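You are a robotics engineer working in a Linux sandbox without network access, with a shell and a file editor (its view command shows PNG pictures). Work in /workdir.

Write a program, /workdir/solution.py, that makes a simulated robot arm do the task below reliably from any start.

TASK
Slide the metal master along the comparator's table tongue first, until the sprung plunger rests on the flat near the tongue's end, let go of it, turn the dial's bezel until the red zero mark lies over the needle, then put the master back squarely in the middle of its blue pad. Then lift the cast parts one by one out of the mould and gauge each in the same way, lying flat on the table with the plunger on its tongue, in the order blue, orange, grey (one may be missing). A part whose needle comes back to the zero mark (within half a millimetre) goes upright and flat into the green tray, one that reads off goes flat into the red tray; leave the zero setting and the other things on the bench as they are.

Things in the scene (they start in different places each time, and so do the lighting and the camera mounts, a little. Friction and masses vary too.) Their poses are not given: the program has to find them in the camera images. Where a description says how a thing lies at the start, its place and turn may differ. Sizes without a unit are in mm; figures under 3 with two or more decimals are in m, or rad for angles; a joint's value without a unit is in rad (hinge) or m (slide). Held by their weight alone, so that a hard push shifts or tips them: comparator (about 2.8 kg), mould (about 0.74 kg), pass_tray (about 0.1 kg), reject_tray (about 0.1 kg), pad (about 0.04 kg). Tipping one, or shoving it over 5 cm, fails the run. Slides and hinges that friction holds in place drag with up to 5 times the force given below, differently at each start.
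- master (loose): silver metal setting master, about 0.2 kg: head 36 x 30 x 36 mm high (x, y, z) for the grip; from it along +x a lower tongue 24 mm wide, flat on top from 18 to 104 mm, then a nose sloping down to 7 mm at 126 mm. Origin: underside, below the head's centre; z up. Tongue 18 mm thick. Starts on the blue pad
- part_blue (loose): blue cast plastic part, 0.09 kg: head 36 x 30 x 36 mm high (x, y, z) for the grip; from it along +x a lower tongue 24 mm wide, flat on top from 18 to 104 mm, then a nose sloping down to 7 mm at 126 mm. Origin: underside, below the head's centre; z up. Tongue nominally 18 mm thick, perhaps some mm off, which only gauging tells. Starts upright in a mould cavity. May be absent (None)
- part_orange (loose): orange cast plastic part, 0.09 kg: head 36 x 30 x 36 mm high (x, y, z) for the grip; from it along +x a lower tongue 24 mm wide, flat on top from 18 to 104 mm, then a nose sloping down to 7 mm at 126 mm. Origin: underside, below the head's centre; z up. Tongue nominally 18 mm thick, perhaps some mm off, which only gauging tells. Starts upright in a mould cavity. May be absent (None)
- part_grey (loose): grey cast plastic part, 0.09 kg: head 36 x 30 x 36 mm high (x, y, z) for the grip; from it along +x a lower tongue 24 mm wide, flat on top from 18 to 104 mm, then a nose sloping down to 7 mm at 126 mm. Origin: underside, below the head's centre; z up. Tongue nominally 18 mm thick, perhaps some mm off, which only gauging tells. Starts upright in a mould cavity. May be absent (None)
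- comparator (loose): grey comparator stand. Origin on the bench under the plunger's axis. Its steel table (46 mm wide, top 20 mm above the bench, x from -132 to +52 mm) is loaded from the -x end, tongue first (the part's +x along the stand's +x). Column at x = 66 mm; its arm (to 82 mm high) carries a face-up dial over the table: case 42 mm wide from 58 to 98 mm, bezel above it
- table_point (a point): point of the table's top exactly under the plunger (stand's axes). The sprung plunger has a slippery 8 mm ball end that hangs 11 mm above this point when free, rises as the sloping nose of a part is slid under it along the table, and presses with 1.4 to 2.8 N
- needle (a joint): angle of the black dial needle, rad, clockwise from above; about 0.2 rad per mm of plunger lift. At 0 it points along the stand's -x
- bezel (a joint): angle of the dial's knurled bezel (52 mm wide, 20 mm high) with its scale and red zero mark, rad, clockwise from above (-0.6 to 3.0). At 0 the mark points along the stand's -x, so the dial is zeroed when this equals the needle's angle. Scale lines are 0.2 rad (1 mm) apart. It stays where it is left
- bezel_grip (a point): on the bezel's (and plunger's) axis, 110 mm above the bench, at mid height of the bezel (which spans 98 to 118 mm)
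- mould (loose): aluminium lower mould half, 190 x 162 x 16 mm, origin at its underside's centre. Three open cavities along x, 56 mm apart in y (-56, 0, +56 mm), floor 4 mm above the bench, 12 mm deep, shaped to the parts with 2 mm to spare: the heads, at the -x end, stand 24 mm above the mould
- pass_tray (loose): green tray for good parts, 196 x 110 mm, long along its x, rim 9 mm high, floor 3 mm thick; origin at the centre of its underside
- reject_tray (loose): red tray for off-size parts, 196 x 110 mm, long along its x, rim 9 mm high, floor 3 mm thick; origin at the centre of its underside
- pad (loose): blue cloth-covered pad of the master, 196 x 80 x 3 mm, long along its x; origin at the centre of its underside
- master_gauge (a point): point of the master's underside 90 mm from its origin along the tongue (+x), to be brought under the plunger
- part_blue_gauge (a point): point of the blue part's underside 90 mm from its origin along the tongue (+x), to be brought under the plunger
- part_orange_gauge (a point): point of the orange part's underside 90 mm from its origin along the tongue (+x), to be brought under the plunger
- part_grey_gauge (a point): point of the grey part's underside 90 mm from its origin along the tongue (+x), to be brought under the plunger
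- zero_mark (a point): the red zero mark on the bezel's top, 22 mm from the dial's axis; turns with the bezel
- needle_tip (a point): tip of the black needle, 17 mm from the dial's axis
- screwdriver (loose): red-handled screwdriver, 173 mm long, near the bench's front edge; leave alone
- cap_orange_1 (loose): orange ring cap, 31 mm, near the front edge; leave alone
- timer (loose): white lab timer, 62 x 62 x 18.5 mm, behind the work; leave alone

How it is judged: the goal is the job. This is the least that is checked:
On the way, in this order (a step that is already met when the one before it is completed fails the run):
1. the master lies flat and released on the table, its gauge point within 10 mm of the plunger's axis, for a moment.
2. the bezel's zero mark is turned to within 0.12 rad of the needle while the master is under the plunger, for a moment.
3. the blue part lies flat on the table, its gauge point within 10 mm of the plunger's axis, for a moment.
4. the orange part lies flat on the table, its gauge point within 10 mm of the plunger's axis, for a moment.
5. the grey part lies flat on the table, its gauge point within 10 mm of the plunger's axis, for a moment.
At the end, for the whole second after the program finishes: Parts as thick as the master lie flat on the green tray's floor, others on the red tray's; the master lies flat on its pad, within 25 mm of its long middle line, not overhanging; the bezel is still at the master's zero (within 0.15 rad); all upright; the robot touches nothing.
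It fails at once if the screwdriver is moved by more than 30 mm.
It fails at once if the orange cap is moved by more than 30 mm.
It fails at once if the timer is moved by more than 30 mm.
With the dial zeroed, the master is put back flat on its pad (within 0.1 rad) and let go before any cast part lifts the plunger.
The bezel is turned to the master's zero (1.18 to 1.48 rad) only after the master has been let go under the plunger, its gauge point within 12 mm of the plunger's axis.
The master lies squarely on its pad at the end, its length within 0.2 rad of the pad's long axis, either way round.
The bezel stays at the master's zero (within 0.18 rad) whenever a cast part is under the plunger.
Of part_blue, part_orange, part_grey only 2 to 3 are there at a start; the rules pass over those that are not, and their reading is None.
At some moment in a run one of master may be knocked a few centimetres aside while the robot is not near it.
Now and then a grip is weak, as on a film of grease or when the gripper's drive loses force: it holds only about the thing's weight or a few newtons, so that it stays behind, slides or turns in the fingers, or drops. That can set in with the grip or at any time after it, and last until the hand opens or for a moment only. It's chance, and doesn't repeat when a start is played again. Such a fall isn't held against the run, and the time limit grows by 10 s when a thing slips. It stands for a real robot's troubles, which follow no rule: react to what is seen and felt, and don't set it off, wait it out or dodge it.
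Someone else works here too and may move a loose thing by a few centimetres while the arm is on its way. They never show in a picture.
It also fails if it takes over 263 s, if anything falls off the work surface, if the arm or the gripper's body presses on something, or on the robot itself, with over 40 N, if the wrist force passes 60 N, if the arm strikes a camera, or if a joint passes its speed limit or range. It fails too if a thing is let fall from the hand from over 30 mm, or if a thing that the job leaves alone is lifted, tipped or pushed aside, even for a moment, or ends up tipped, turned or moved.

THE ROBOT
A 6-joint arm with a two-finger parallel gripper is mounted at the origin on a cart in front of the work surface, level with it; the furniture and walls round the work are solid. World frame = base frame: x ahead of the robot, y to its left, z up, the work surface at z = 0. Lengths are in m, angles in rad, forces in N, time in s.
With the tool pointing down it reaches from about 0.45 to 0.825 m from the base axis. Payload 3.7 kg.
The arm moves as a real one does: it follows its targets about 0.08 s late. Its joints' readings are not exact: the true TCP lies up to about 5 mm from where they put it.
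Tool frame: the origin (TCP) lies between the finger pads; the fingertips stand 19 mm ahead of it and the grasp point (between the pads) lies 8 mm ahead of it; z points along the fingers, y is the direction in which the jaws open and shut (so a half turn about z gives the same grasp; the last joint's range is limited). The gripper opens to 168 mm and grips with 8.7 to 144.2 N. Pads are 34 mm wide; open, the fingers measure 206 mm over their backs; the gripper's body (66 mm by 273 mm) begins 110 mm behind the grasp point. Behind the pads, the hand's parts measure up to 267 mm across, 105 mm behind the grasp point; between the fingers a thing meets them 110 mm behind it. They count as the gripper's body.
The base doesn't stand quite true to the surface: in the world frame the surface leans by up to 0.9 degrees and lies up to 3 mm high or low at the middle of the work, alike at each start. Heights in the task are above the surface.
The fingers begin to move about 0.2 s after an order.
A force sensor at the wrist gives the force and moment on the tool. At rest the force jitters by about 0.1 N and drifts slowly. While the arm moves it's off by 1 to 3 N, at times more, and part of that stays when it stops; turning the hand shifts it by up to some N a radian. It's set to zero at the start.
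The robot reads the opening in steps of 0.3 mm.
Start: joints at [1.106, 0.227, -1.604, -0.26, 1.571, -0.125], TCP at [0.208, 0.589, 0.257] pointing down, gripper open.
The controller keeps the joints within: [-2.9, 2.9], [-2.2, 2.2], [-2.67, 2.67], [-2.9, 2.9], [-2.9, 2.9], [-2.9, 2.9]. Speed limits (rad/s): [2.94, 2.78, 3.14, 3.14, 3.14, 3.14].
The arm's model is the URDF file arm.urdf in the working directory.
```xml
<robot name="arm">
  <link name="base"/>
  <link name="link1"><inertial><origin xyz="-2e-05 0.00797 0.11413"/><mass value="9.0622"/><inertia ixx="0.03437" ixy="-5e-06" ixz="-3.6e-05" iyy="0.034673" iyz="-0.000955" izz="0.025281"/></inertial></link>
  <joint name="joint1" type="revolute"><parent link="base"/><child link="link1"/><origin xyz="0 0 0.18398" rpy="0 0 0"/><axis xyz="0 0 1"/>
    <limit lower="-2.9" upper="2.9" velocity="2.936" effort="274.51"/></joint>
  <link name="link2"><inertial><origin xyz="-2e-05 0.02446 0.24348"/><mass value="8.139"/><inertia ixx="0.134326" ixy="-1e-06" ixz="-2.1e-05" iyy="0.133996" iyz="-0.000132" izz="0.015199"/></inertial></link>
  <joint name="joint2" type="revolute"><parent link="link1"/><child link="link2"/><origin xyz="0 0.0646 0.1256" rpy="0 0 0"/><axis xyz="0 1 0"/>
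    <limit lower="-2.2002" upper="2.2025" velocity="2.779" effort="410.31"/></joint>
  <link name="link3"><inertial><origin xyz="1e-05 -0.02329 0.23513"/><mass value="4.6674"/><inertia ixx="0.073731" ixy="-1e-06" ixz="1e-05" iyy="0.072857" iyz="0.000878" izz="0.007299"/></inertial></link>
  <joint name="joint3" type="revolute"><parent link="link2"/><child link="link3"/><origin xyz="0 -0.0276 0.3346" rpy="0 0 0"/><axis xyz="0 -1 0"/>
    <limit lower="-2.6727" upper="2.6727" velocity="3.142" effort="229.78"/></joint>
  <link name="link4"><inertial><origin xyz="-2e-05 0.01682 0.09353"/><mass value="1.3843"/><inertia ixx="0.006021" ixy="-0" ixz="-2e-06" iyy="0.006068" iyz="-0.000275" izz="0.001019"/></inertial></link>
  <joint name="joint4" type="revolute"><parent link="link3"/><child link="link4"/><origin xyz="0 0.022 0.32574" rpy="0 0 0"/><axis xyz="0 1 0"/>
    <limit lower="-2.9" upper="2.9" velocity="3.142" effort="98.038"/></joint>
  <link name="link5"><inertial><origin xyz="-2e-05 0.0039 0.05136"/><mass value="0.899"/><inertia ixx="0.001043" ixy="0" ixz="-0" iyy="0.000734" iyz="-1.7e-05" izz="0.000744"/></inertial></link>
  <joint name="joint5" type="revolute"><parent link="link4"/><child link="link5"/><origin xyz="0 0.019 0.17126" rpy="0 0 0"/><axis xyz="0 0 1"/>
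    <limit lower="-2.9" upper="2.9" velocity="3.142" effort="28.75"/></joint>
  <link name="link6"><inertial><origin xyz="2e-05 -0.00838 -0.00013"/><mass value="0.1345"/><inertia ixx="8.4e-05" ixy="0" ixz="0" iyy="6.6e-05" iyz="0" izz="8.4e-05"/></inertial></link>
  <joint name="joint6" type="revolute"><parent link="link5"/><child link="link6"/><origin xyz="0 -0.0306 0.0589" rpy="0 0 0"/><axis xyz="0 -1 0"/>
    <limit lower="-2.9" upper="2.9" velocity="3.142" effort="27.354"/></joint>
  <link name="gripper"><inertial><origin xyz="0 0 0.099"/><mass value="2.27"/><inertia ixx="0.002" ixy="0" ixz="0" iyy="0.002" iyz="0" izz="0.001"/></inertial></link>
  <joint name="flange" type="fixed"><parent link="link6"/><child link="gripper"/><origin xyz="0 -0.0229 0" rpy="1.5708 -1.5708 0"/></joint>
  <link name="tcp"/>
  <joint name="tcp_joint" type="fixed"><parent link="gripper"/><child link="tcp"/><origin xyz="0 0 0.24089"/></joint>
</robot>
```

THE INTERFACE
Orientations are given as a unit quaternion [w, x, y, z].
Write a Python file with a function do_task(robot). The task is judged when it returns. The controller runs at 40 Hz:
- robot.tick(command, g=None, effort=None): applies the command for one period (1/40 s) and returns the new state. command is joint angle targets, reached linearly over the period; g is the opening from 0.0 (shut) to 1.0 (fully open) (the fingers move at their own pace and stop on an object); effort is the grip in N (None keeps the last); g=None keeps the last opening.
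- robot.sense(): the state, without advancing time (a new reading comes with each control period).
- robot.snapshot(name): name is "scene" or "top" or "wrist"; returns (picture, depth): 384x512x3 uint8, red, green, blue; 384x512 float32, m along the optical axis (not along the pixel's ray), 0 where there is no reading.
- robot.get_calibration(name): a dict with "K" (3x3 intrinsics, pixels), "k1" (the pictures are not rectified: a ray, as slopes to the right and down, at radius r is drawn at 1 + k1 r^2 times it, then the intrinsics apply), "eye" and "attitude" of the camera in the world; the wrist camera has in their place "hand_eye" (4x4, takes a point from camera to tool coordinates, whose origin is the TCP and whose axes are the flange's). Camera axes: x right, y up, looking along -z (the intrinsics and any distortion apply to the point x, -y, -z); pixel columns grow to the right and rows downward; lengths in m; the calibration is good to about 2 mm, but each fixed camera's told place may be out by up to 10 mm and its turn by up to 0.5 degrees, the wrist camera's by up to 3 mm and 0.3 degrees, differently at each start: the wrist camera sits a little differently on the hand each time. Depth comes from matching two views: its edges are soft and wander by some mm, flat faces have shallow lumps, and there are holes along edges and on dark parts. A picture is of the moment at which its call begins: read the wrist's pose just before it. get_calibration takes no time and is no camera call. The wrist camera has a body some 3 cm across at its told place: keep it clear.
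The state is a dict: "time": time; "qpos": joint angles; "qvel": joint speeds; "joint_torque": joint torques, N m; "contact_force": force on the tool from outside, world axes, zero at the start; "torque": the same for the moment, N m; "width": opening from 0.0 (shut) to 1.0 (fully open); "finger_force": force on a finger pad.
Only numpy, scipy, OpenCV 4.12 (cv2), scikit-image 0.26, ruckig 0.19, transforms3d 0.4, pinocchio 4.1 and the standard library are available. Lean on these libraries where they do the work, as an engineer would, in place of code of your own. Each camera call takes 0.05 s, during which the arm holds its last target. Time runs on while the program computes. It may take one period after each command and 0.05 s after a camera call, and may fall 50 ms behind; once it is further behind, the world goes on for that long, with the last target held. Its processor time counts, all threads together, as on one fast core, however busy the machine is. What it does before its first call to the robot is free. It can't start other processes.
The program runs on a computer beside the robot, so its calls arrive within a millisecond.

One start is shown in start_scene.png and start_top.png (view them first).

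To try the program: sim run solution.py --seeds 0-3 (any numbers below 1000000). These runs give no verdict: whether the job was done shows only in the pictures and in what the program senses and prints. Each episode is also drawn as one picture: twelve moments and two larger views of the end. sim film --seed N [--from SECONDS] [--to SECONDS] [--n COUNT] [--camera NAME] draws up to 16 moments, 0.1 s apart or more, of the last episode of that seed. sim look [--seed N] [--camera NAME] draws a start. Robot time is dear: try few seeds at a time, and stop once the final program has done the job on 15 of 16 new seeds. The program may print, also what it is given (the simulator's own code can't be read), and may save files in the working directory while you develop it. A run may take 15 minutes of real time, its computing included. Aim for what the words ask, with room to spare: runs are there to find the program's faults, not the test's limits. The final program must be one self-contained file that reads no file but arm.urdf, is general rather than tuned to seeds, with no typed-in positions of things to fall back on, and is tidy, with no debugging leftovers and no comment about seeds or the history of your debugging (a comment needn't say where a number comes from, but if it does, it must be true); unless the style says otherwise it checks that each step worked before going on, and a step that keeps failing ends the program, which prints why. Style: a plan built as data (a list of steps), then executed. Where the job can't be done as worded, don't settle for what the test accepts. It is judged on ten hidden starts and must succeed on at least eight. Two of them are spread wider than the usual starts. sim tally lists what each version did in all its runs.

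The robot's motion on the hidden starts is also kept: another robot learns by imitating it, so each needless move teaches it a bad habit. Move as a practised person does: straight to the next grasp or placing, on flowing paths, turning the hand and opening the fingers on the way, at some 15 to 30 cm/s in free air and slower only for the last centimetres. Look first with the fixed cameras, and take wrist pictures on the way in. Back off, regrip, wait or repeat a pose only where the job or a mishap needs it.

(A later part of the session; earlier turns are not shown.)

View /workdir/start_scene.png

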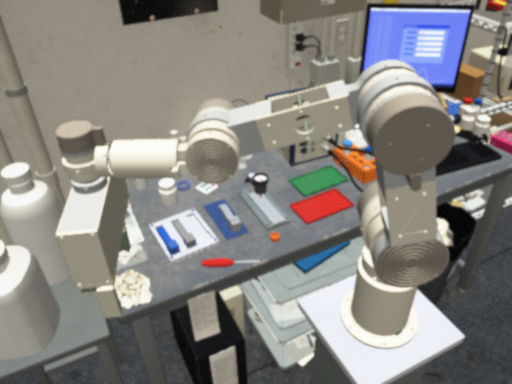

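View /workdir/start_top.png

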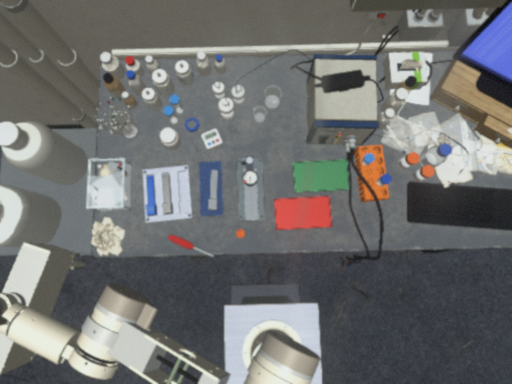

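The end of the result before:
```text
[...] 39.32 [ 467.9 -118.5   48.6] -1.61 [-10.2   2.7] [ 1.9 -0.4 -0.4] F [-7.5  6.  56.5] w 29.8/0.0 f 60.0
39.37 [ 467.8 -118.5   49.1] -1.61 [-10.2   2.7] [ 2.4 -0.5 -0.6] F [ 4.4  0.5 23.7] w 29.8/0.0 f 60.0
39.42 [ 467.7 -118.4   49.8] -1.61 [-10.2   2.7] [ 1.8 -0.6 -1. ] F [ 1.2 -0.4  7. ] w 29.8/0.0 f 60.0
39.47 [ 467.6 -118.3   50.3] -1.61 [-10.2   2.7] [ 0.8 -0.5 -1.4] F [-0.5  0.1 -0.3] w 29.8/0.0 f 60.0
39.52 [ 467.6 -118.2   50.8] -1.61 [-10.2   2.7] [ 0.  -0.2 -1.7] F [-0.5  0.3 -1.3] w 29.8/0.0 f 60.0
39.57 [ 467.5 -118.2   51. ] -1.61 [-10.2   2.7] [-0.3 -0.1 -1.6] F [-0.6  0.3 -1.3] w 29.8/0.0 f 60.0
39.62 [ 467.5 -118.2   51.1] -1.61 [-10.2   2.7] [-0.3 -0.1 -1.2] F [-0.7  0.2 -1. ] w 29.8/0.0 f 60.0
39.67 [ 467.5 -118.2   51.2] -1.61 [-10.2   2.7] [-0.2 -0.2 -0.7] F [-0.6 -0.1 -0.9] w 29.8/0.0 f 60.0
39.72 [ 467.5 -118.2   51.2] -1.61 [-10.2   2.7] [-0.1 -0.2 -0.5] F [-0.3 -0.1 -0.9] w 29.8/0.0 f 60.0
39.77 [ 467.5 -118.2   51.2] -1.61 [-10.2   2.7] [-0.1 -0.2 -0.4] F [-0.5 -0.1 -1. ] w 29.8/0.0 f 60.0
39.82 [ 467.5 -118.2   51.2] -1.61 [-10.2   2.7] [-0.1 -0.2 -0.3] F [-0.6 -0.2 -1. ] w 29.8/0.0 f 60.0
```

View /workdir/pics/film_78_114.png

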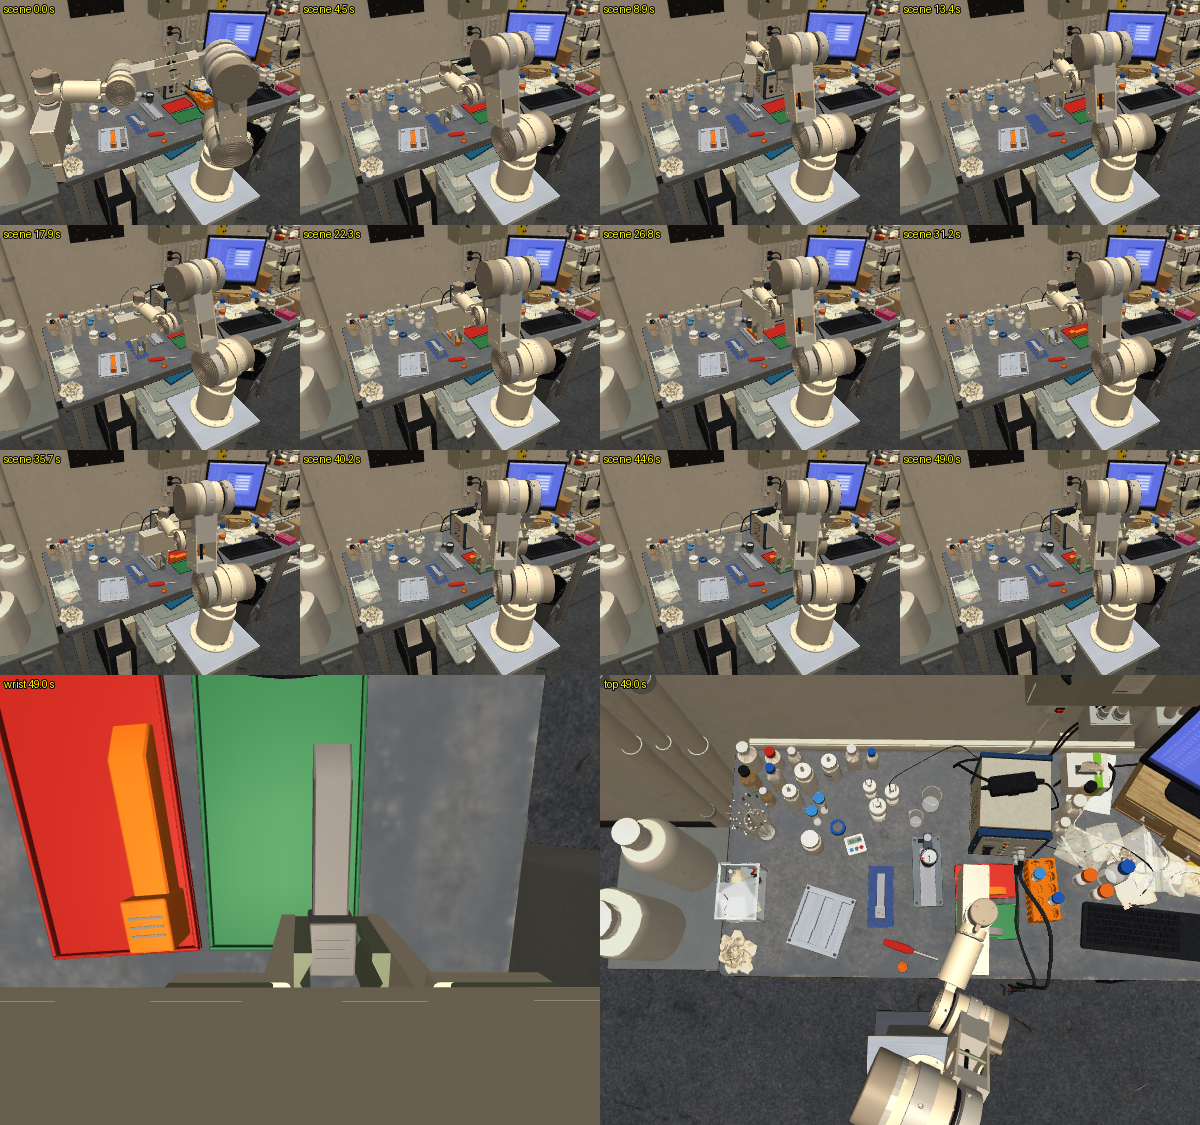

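```bash
cd /workdir && cat > dev/t5.py <<'E'
from ld import *
d=load(sys.argv[1]);name=sys.argv[2];L=Lens(d['cal']['wrist']);ims=[];P=d['pics'][2:]
for (n,s,p,poses),nx in zip(P,P[1:]):
    old,new=poses[name],nx[3][name]
    if n!='wrist' or np.allclose(old,new):continue
    v=View(*p,L,hand_pose(s['qpos'])@FLIP@d['hand_eye']).find_bench(np.eye(4),.012)
    a=fit_edges(v,FACES[name],v.on_bench(old));b=locate_fixture(v,FACES[name],old,.06,.3)
    print('%.2f'%s['time'],old[:2,3],'->',new[:2,3],round(yaw_of(new),3),'|',a[0][:2,3],round(a[1],2),'|',b[0][:2,3],round(yaw_of(b[0]),3),round(b[1],2))
    im=p[0][:290,:,::-1].copy();cv2.putText(im,'%.2f'%s['time'],(5,20),0,.7,(0,255,255),2)
    for face in FACES[name]:
        for u in L.project(apply(inv(v.pose)@new,np.c_[face.edge[:,:2],np.full(len(face.edge),face.top)])):cv2.circle(im,tuple(u.astype(int).tolist()),1,(255,0,255),-1)
    ims.append(im)
ims=ims[:8]
while len(ims)%4:ims.append(0*ims[0])
cv2.imwrite('o.png',np.vstack([np.hstack(ims[i:i+4]) for i in range(0,len(ims),4)]))
E
python -W ignore dev/t5.py 3145_730 'green tray'
```

View /workdir/o.png

```text
1.80 [ 0.484 -0.214] -> [ 0.494 -0.2  ] -1.612 | [ 0.484 -0.214] 0.0 | [ 0.427 -0.151] -1.912 0.0
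6.53 [ 0.494 -0.2  ] -> [ 0.499 -0.188] -1.614 | [ 0.498 -0.2  ] 0.77 | [ 0.501 -0.146] -1.615 0.77
37.12 [ 0.499 -0.188] -> [ 0.497 -0.188] -1.615 | [ 0.497 -0.188] 0.89 | [ 0.496 -0.201] -1.615 1.0
38.67 [ 0.497 -0.188] -> [ 0.497 -0.188] -1.614 | [ 0.497 -0.188] 0.86 | [ 0.497 -0.201] -1.614 1.0
40.22 [ 0.497 -0.188] -> [ 0.498 -0.188] -1.611 | [ 0.498 -0.188] 0.88 | [ 0.497 -0.201] -1.611 1.0
41.74 [ 0.498 -0.188] -> [ 0.499 -0.188] -1.615 | [ 0.499 -0.188] 0.82 | [ 0.498 -0.202] -1.615 0.99
43.32 [ 0.499 -0.188] -> [ 0.5   -0.188] -1.614 | [ 0.5   -0.188] 0.88 | [ 0.499 -0.202] -1.613 1.0
```

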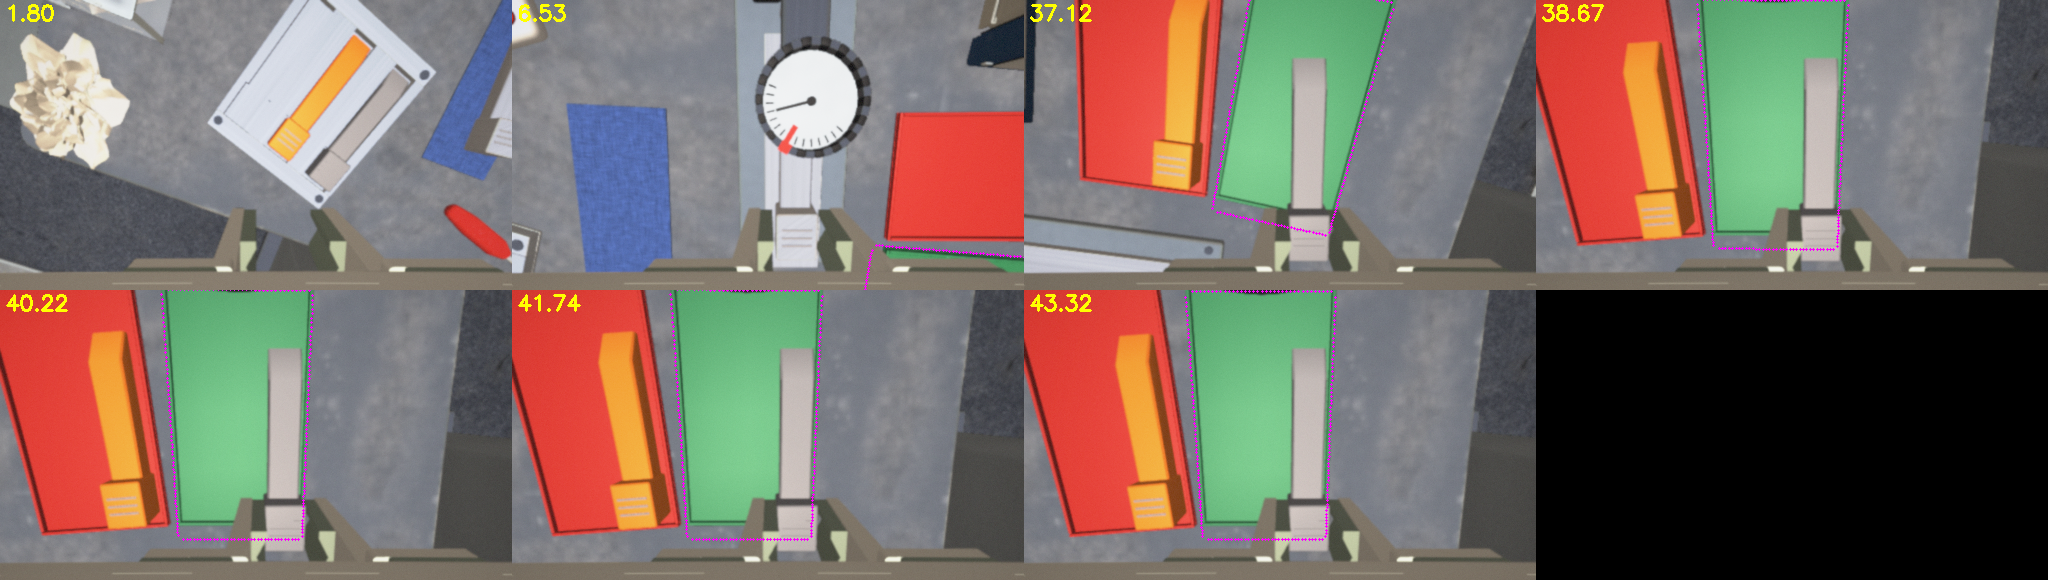

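```bash
cd /workdir && cp solution.py dev/old.py && cat > dev/e.py <<'E'
from ed import Ed
with Ed() as rep:
    rep.between("    owner = np.repeat(","\n\ndef locate_fixture",'''    agrees = np.isin(np.arange(len(edge)), np.flatnonzero(crossed)[kept])
    owner = np.repeat(np.arange(len(faces)), [len(face.edge) for face in faces])
    shares = [agrees.sum() / max(visible.sum(), min(len(edge) / 4, 75))]
    shares += [agrees @ normal ** 2 / max(visible @ normal ** 2, 6) for normal in (normal_x, normal_y)]
    shares += [agrees[owner == index].mean() / face.needed for index, face in enumerate(faces) if face.needed]
    return pose, min(shares)
''')
    rep('''    """Refine a pose on the faces' edges. Returns it and the share of visible edge that agrees."""''',
'''    """Refine a pose on the faces' edges. Returns it and the share of visible edge that agrees,
    which is low unless edges that fix it lengthwise and edges that fix it crosswise both do."""''')
E
python dev/e.py; cat > dev/t6.py <<'E'
from ld import *
import old as O,re
keys=[re.match(r'data/r_(\d+_\d+).pkl',f).group(1) for f in glob.glob('data/r_*.pkl') if '_p' not in f];N=0
for k in keys:
    d=load(k);L=Lens(d['cal']['wrist']);P=d['pics'][2:]
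    for (n,s,p,poses),nx in zip(P,P[1:]):
        if n!='wrist':continue
        h=hand_pose(s['qpos']);v=View(*p,L,h@FLIP@d['hand_eye']).find_bench(np.eye(4),.012)
        for name in poses:
            new=nx[3][name]
            if np.allclose(poses[name],new):continue
            if name in PARTS: a,b=O.locate_part(v,new)[2],locate_part(v,new)[2]
            else: a,b=O.fit_edges(v,FACES[name],v.on_bench(new))[1],fit_edges(v,FACES[name],v.on_bench(new))[1]
            N+=a>.65
            if a>.65 and b<.82 and b<a-.03:print(k,'%.2f'%s['time'],name,'%.2f %.2f'%(a,b),'hand to thing',(inv(h)@new)[:3,3])
        if s['finger_force']>5 and s['width']*168<40:
            for g in (Grip(0,.016),Grip(0,.022),Grip(0,.016,.08),Grip(np.pi/2,.022),Grip(np.pi/2,.026),Grip(-np.pi/2,.026),Grip(0,.022,.4)):
                if abs(g.span-s['width']*.168)>.002:continue
                T,_,a=O.locate_part(v,h@inv(g.hand));
                if a>.8:
                    T,_,a=O.locate_part(v,T);b=locate_part(v,T)[2];N+=1
                    if b<.82 and b<a-.03:print(k,'%.2f'%s['time'],'HELD',g,'%.2f %.2f'%(a,b))
                    break
print(N)
E
python -W ignore dev/t6.py; python -W ignore dev/sv.py | cut -c1-70
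```

```text
3083_949 8.64 comparator 0.89 0.76 hand to thing [ 0.021 -0.013 -0.157]
3083_949 15.94 pad 1.00 0.17 hand to thing [ 0.083  0.007 -0.063]
3083_949 18.34 blue 1.00 0.33 hand to thing [-0.012  0.035 -0.075]
3083_949 27.45 HELD Grip(turn=1.5707963267948966, tips=0.022, lean=0.0, opening=None) 0.98 0.33
3083_949 28.40 HELD Grip(turn=1.5707963267948966, tips=0.022, lean=0.0, opening=None) 0.96 0.67
3083_949 37.40 comparator 0.92 0.65 hand to thing [ 0.091  0.    -0.055]
3083_949 39.70 red tray 1.00 0.00 hand to thing [ 0.077 -0.028 -0.061]
3083_949 40.58 red tray 0.99 0.17 hand to thing [ 0.07  -0.033 -0.056]
3083_949 41.62 red tray 0.99 0.00 hand to thing [ 0.067 -0.033 -0.038]
3083_949 49.42 comparator 0.94 0.76 hand to thing [ 0.09   0.    -0.055]
3083_949 54.20 HELD Grip(turn=1.5707963267948966, tips=0.022, lean=0.0, opening=None) 0.96 0.50
3083_949 55.02 HELD Grip(turn=1.5707963267948966, tips=0.022, lean=0.0, opening=None) 0.96 0.50
3083_949 60.73 pad 1.00 0.00 hand to thing [ 0.078 -0.009 -0.062]
3216_1032 14.16 comparator 0.92 0.71 hand to thing [ 0.094  0.001 -0.053]
3216_1032 15.31 comparator 0.87 0.58 hand to thing [ 0.023 -0.017 -0.158]
3216_1032 18.01 comparator 0.83 0.73 hand to thing [-0.    -0.    -0.122]
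3216_1032 32.51 green tray 0.97 0.17 hand to thing [ 0.067 -0.032 -0.039]
3216_1032 39.56 comparator 0.95 0.80 hand to thing [ 0.09  -0.    -0.055]
3216_1032 43.08 red tray 1.00 0.00 hand to thing [ 0.068  0.034 -0.038]
3216_1032 49.53 comparator 0.90 0.62 hand to thing [ 0.09  -0.    -0.055]
3216_1032 58.76 green tray 0.97 0.00 hand to thing [ 0.084  0.006 -0.09 ]
3216_1032 59.86 green tray 0.97 0.33 hand to thing [ 0.072  0.034 -0.039]
3145_730 6.53 green tray 0.77 0.00 hand to thing [-0.09  -0.167 -0.055]
3145_730 7.50 comparator 0.88 0.67 hand to thing [ 0.057 -0.007 -0.161]
3145_730 8.05 comparator 0.86 0.69 hand to thing [ 0.007 -0.01  -0.156]
3145_730 10.62 comparator 0.88 0.77 hand to thing [ 0.    -0.    -0.122]
3145_730 17.27 grey 0.67 0.00 hand to thing [-0.015 -0.036 -0.074]
3145_730 22.07 comparator 0.93 0.73 hand to thing [ 0.09   0.    -0.056]
3145_730 26.84 HELD Grip(turn=1.5707963267948966, tips=0.022, lean=0.0, opening=None) 0.94 0.33
3145_730 27.87 orange 0.96 0.80 hand to thing [-0.     0.    -0.045]
3145_730 34.77 comparator 0.92 0.75 hand to thing [ 0.091  0.    -0.055]
3145_730 37.12 green tray 0.89 0.00 hand to thing [ 0.085  0.007 -0.066]
3145_730 38.67 green tray 0.86 0.00 hand to thing [ 0.069  0.035 -0.052]
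3145_730 40.22 green tray 0.88 0.00 hand to thing [ 0.069  0.034 -0.051]
3145_730 41.74 green tray 0.80 0.00 hand to thing [ 0.069  0.037 -0.051]
3145_730 43.32 green tray 0.88 0.00 hand to thing [ 0.068  0.035 -0.053]
3065_836 7.67 comparator 0.83 0.74 hand to thing [ 0.059 -0.007 -0.153]
3065_836 8.12 comparator 0.83 0.57 hand to thing [ 0.013 -0.011 -0.156]
3065_836 11.04 comparator 0.85 0.81 hand to thing [ 0.    -0.    -0.122]
3109_778 7.53 comparator 0.92 0.74 hand to thing [ 0.091  0.    -0.055]
3109_778 8.51 comparator 0.89 0.75 hand to thing [ 0.036 -0.007 -0.155]
3109_778 10.86 comparator 0.85 0.74 hand to thing [ 0.     0.    -0.122]
3069_844 10.74 comparator 0.94 0.75 hand to thing [ 0.089  0.001 -0.06 ]
3069_844 11.72 comparator 0.82 0.59 hand to thing [ 0.032 -0.012 -0.157]
3069_844 12.42 comparator 0.83 0.63 hand to thing [ 0.002  0.    -0.155]
3069_844 12.72 comparator 0.84 0.65 hand to thing [ 0.001  0.    -0.154]
3069_844 15.07 comparator 0.83 0.77 hand to thing [-0.     0.    -0.122]
3069_844 22.52 blue 1.00 0.33 hand to thing [-0.014  0.036 -0.075]
3069_844 31.02 comparator 0.89 0.57 hand to thing [ 0.091  0.001 -0.055]
338
0.63 0.87 0.97 1.00 1.00 1.00 ['blue', 'grey', 'orange'] [ 0.644 -0.03
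0.67 0.82 0.86 1.00 1.00 1.00 ['blue', 'grey', 'orange'] [0.556 0.054]
0.65 0.88 0.95 1.00 0.97 1.00 ['blue', 'grey', 'orange'] [0.6   0.101]
0.66 0.86 0.94 1.00 1.00 0.96 ['blue', 'grey', 'orange'] [ 0.582 -0.02
0.63 0.89 0.97 1.00 1.00 1.00 ['grey', 'orange'] [0.62  0.075] 0.328 2
0.57 0.90 0.98 1.00 1.00 0.97 ['blue', 'grey', 'orange'] [ 0.626 -0.00
0.62 0.84 0.96 0.84 1.00 0.99 ['grey', 'orange'] [0.59  0.053] 0.328 2
0.61 0.93 0.97 1.00 1.00 1.00 ['blue', 'grey'] [0.668 0.081] 0.323 307
0.64 0.87 0.47 0.47 0.97 1.00 0.94 1.00 ['blue', 'orange'] [0.567 0.05
0.73 0.87 0.79 0.49 0.02 0.27 0.75 0.48 0.76 0.77 1.00 1.00 1.00 ['blu
0.65 0.88 0.93 0.97 1.00 1.00 ['grey', 'orange'] [0.673 0.042] 0.338 2
0.64 0.89 0.96 1.00 1.00 1.00 ['blue', 'orange'] [0.635 0.024] 0.329 2
0.75 0.92 0.48 0.46 0.44 1.00 1.00 1.00 1.00 ['grey', 'orange'] [0.65 
0.71 0.90 0.77 0.47 0.48 0.32 0.76 0.77 0.70 0.49 1.00 1.00 1.00 ['blu
0.67 0.87 0.98 1.00 0.90 1.00 ['blue', 'grey', 'orange'] [0.633 0.075]
0.66 0.92 0.93 1.00 1.00 1.00 ['grey', 'orange'] [0.539 0.007] 0.329 2
0.60 0.88 0.88 1.00 0.98 1.00 ['grey', 'orange'] [ 0.62  -0.027] 0.323
0.72 0.85 0.96 0.98 0.93 1.00 ['blue', 'grey', 'orange'] [ 0.626 -0.02
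0.64 0.84 0.88 1.00 0.99 1.00 ['grey', 'orange'] [0.57  0.063] 0.333 2
0.63 0.85 0.93 1.00 1.00 1.00 ['blue', 'grey', 'orange'] [0.579 0.125]
0.68 0.87 0.92 1.00 1.00 1.00 ['blue', 'grey', 'orange'] [ 0.633 -0.01
0.65 0.88 0.85 1.00 1.00 1.00 ['blue', 'grey', 'orange'] [ 0.554 -0.01
0.63 0.84 0.97 1.00 1.00 1.00 ['blue', 'grey', 'orange'] [0.632 0.067]
0.66 0.84 0.99 1.00 1.00 1.00 ['blue', 'grey'] [0.596 0.066] 0.328 292
0.63 0.90 0.95 1.00 1.00 1.00 ['blue', 'grey', 'orange'] [0.586 0.025]
0.64 0.87 0.98 1.00 0.97 1.00 ['blue', 'grey', 'orange'] [0.612 0.06 ]
0.66 0.89 0.42 0.93 1.00 1.00 1.00 ['grey', 'orange'] [0.627 0.085] 0.
0.65 0.80 0.97 1.00 1.00 1.00 ['blue', 'grey', 'orange'] [0.612 0.095]
0.64 0.86 0.94 1.00 1.00 1.00 ['blue', 'orange'] [0.648 0.078] 0.328 2
0.68 0.88 0.93 1.00 1.00 1.00 ['grey', 'orange'] [0.639 0.077] 0.327 2
0.64 0.95 0.98 1.00 1.00 0.95 ['blue', 'grey', 'orange'] [0.555 0.056]
0.61 0.89 0.98 1.00 1.00 1.00 ['blue', 'grey', 'orange'] [0.672 0.013]
```

```bash
cd /workdir && cat > dev/e.py <<'E'
from ed import Ed
with Ed() as rep:
    rep("    shares += [agrees @ normal ** 2 / max(visible @ normal ** 2, 6) for normal in (normal_x, normal_y)]",
        "    shares += [(agrees @ normal ** 2 + 4) / (0.6 * visible @ normal ** 2 + 4) for normal in (normal_x, normal_y)]")
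    rep('''Returns it and the share of visible edge that agrees,
    which is low unless edges that fix it lengthwise and edges that fix it crosswise both do."""''','''Returns it and the share of visible edge that agrees,
    which is marked down if either the ends or the sides, taken alone, agree badly."""''')
    rep.between("    # Each face is scored just","        _, score, _,",'''    shifts = xy[half:-half, half:-half] - centre
    masks = [sliding_window_view(np.int8(view.face_mask(guess, face, xy)), shifts.shape[:2]) for face in faces]
    best = -np.inf, guess
    for yaw in np.linspace(-turn, turn, 1 + 2 * int(np.ceil(turn * radius / (2 * step)))):
        rotation = frame(yaw=-yaw)[:2, :2]
        total = -0.2 * (norm(shifts, axis=2) + abs(yaw) * radius) / step      # ties go to the guess
        for face, mask in zip(faces, masks):
            spots, normals = (face.edge[:, :2] - centre) @ rotation / step, face.edge[:, 2:] @ rotation
            inside, outside = (mask[tuple(np.rint(spots + side * normals).astype(int).T + half)] for side in (-1, 1))
            total += ((inside - outside == 2).view(np.int8) - ((inside < 0) | (outside > 0))).sum(axis=0)
''')
    rep("guess @ frame(*xy[row + half, column + half], 0, yaw)","guess @ frame(*shifts[row, column] + centre, 0, yaw)")
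    rep("GRIP_FORCE, BEZEL_FORCE, LOOSE_FORCE = 60.0, 40.0, 12.0","GRIP_FORCE, BEZEL_FORCE, PLACING_FORCE, LOOSE_FORCE = 60.0, 40.0, 20.0, 12.0")
    rep('''        if self.held:
            arm.feel(give=(0, 0, 1))
        else:''','''        if self.held:
            arm.ease(PLACING_FORCE)            # the part then slides in the fingers if it meets something
            arm.feel(give=(0, 0, 1))
        else:''')
    rep("arm.effort = LOOSE_FORCE           # lets","arm.ease(LOOSE_FORCE)              # lets")
    rep('''    def release(self''','''    def ease(self, effort):
        self.effort, self.least_squeeze = effort, min(self.least_squeeze, 0.7 * effort)

    def release(self''')
E
python dev/e.py; python -W ignore dev/t6.py; python -W ignore dev/sv.py >/tmp/c.txt; paste <(cut -c1-65 /tmp/c.txt) <(grep -o '\[[ 0-9.-]*\]' /tmp/c.txt) <(grep -o '\[[ 0-9.-]*\]' /tmp/b.txt); python -W ignore dev/t4.py;cp o.png /tmp/o4.png; python -W ignore dev/t5.py 3145_730 'green tray'; python -W ignore dev/sv.py >/dev/null
cat > dev/t7.py <<'E'
from ld import *
import re
for k in [re.match(r'data/r_(\d+_\d+).pkl',f).group(1) for f in glob.glob('data/r_*.pkl') if '_p' not in f]:
    d=load(k);a=d['pics'][4][3];print(k,[(inv(a[n])@d['poses'][n])[:2,3]*1e3 for n in ('green tray','red tray','mould','pad')])
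E
python dev/t7.py
```

View /workdir/o.png

```text
3145_730 37.12 green tray 0.89 0.43 hand to thing [ 0.085  0.007 -0.066]
3145_730 38.67 green tray 0.86 0.34 hand to thing [ 0.069  0.035 -0.052]
3145_730 40.22 green tray 0.88 0.38 hand to thing [ 0.069  0.034 -0.051]
3145_730 41.74 green tray 0.80 0.32 hand to thing [ 0.069  0.037 -0.051]
3145_730 43.32 green tray 0.88 0.40 hand to thing [ 0.068  0.035 -0.053]
338
0.56 0.90 0.98 1.00 1.00 1.00 ['blue', 'grey', 'orange'] [ 0.644 	[ 0.644 -0.034]	[ 0.644 -0.034]
0.71 0.86 0.91 1.00 1.00 1.00 ['blue', 'grey', 'orange'] [0.556 0	[0.556 0.054]	[0.556 0.054]
0.68 0.89 0.96 1.00 0.97 1.00 ['blue', 'grey', 'orange'] [0.6   0	[0.6   0.101]	[0.6   0.101]
0.70 0.88 0.97 1.00 0.99 0.98 ['blue', 'grey', 'orange'] [ 0.582 	[ 0.582 -0.025]	[ 0.582 -0.025]
0.68 0.89 0.99 1.00 1.00 1.00 ['grey', 'orange'] [0.62  0.075] 0.	[0.62  0.075]	[0.62  0.075]
0.67 0.92 0.99 1.00 1.00 0.99 ['blue', 'grey', 'orange'] [ 0.626 	[ 0.626 -0.009]	[ 0.626 -0.009]
0.62 0.88 0.97 0.89 1.00 0.99 ['grey', 'orange'] [0.59  0.053] 0.	[0.59  0.053]	[0.59  0.053]
0.69 0.94 0.98 1.00 1.00 1.00 ['blue', 'grey'] [0.668 0.081] 0.32	[0.668 0.081]	[0.668 0.081]
0.66 0.90 0.57 0.55 0.98 1.00 0.98 1.00 ['blue', 'orange'] [0.567	[0.567 0.052]	[0.567 0.052]
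0.69 0.87 0.81 1.00 1.00 1.00 ['blue', 'orange'] [0.573 0.05 ] 0.	[0.573 0.05 ]	[0.573 0.05 ]
0.67 0.90 0.96 0.98 1.00 1.00 ['grey', 'orange'] [0.673 0.042] 0.	[0.673 0.042]	[0.673 0.042]
0.66 0.90 0.98 1.00 1.00 1.00 ['blue', 'orange'] [0.635 0.024] 0.	[0.635 0.024]	[0.635 0.024]
0.67 0.93 0.54 0.56 0.54 1.00 1.00 1.00 1.00 ['grey', 'orange'] [	[0.65  0.083]	[0.65  0.083]
0.70 0.91 0.83 1.00 1.00 1.00 ['blue', 'orange'] [ 0.624 -0.002] 	[ 0.624 -0.002]	[ 0.624 -0.002]
0.66 0.89 0.99 1.00 0.97 1.00 ['blue', 'grey', 'orange'] [0.633 0	[0.633 0.075]	[0.633 0.075]
0.67 0.92 0.94 1.00 1.00 1.00 ['grey', 'orange'] [0.539 0.007] 0.	[0.539 0.007]	[0.539 0.007]
0.65 0.88 0.92 1.00 0.99 1.00 ['grey', 'orange'] [ 0.62  -0.027] 	[ 0.62  -0.027]	[ 0.62  -0.027]
0.64 0.88 0.97 0.99 0.97 1.00 ['blue', 'grey', 'orange'] [ 0.626 	[ 0.626 -0.029]	[ 0.626 -0.029]
0.65 0.89 0.92 1.00 0.99 1.00 ['grey', 'orange'] [0.57  0.063] 0.	[0.57  0.063]	[0.57  0.063]
0.62 0.83 0.96 1.00 1.00 1.00 ['blue', 'grey', 'orange'] [0.58  0	[0.58  0.125]	[0.579 0.125]
0.64 0.89 0.95 1.00 1.00 1.00 ['blue', 'grey', 'orange'] [ 0.633 	[ 0.633 -0.011]	[ 0.633 -0.011]
0.66 0.90 0.91 1.00 1.00 1.00 ['blue', 'grey', 'orange'] [ 0.554 	[ 0.554 -0.012]	[ 0.554 -0.012]
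0.71 0.84 0.99 1.00 1.00 1.00 ['blue', 'grey', 'orange'] [0.633 0	[0.633 0.067]	[0.632 0.067]
0.65 0.87 1.00 1.00 1.00 1.00 ['blue', 'grey'] [0.596 0.066] 0.32	[0.596 0.066]	[0.596 0.066]
0.66 0.90 0.95 1.00 1.00 1.00 ['blue', 'grey', 'orange'] [0.586 0	[0.586 0.025]	[0.586 0.025]
0.67 0.88 0.99 1.00 0.98 1.00 ['blue', 'grey', 'orange'] [0.612 0	[0.612 0.06 ]	[0.612 0.06 ]
0.68 0.91 0.54 0.96 1.00 1.00 1.00 ['grey', 'orange'] [0.627 0.08	[0.627 0.085]	[0.627 0.085]
0.63 0.83 0.98 1.00 1.00 1.00 ['blue', 'grey', 'orange'] [0.612 0	[0.612 0.095]	[0.612 0.095]
0.64 0.87 0.97 1.00 1.00 1.00 ['blue', 'orange'] [0.648 0.078] 0.	[0.648 0.078]	[0.648 0.078]
0.65 0.89 0.94 1.00 1.00 1.00 ['grey', 'orange'] [0.639 0.077] 0.	[0.639 0.077]	[0.639 0.077]
0.62 0.95 0.99 1.00 1.00 0.98 ['blue', 'grey', 'orange'] [0.555 0	[0.555 0.056]	[0.555 0.056]
0.61 0.90 0.99 1.00 1.00 1.00 ['blue', 'grey', 'orange'] [0.672 0	[0.672 0.013]	[0.672 0.013]
1.58 [0.646 0.047] 0.001 | [0.646 0.047] 0.0 | [0.646 0.047] 0.001 | [0.646 0.047] 0.001 0.0
2.48 [0.633 0.036] 0.001 | [0.634 0.039] 0.99 | [0.633 0.039] 0.001 | [0.634 0.039] 0.005 0.99
4.01 [0.633 0.036] 0.001 | [0.634 0.038] 0.95 | [0.633 0.039] 0.001 | [0.635 0.038] 0.004 0.96
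4.63 [0.633 0.036] 0.001 | [0.633 0.036] 0.0 | [0.657 0.057] 0.001 | [0.657 0.057] 0.003 1.0
7.86 [0.633 0.036] 0.001 | [0.633 0.036] 0.0 | [0.657 0.057] 0.001 | [0.657 0.057] 0.001 0.96
7.91 [0.657 0.057] -0.0 | [0.657 0.057] 0.96 | [0.657 0.057] -0.0 | [0.657 0.057] 0.004 0.96
[0.658 0.057] 0.0004919713121460953
1.80 [ 0.484 -0.214] -> [ 0.494 -0.2  ] -1.612 | [ 0.484 -0.214] 0.0 | [ 0.484 -0.214] -1.612 0.0
6.53 [ 0.494 -0.2  ] -> [ 0.499 -0.188] -1.614 | [ 0.498 -0.2  ] 0.77 | [ 0.498 -0.197] -1.614 0.77
37.12 [ 0.499 -0.188] -> [ 0.497 -0.188] -1.615 | [ 0.497 -0.188] 0.43 | [ 0.496 -0.201] -1.615 1.0
38.67 [ 0.497 -0.188] -> [ 0.497 -0.188] -1.614 | [ 0.497 -0.188] 0.34 | [ 0.497 -0.201] -1.614 1.0
40.22 [ 0.497 -0.188] -> [ 0.498 -0.188] -1.611 | [ 0.498 -0.188] 0.38 | [ 0.497 -0.201] -1.611 1.0
41.74 [ 0.498 -0.188] -> [ 0.499 -0.188] -1.615 | [ 0.499 -0.188] 0.36 | [ 0.498 -0.202] -1.615 0.99
43.32 [ 0.499 -0.188] -> [ 0.5   -0.188] -1.614 | [ 0.5   -0.188] 0.4 | [ 0.499 -0.202] -1.613 1.0
3083_949 [array([0.151, 3.714]), array([-0.29 , -2.639]), array([-0.02 , -0.168]), array([ 2.169, -0.156])]
3325_719 [array([ 0., -0.]), array([-0.,  0.]), array([-0., -0.]), array([-0., -0.])]
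3216_1032 [array([1.384, 6.612]), array([0.257, 6.311]), array([1.267, 3.283]), array([3.144, 0.938])]
3145_730 [array([-12.002,   5.765]), array([1.066, 2.752]), array([-0.241,  2.139]), array([2.122, 0.527])]
3065_836 [array([0., 0.]), array([-5.272,  1.801]), array([-1.605,  5.949]), array([3.398, 4.015])]
3109_778 [array([-1.332,  4.459]), array([-1.573,  3.939]), array([0., 0.]), array([-0., -0.])]
3069_844 [array([-2.083,  1.143]), array([-4.498,  0.195]), array([2.579, 1.644]), array([3.316, 0.743])]
```

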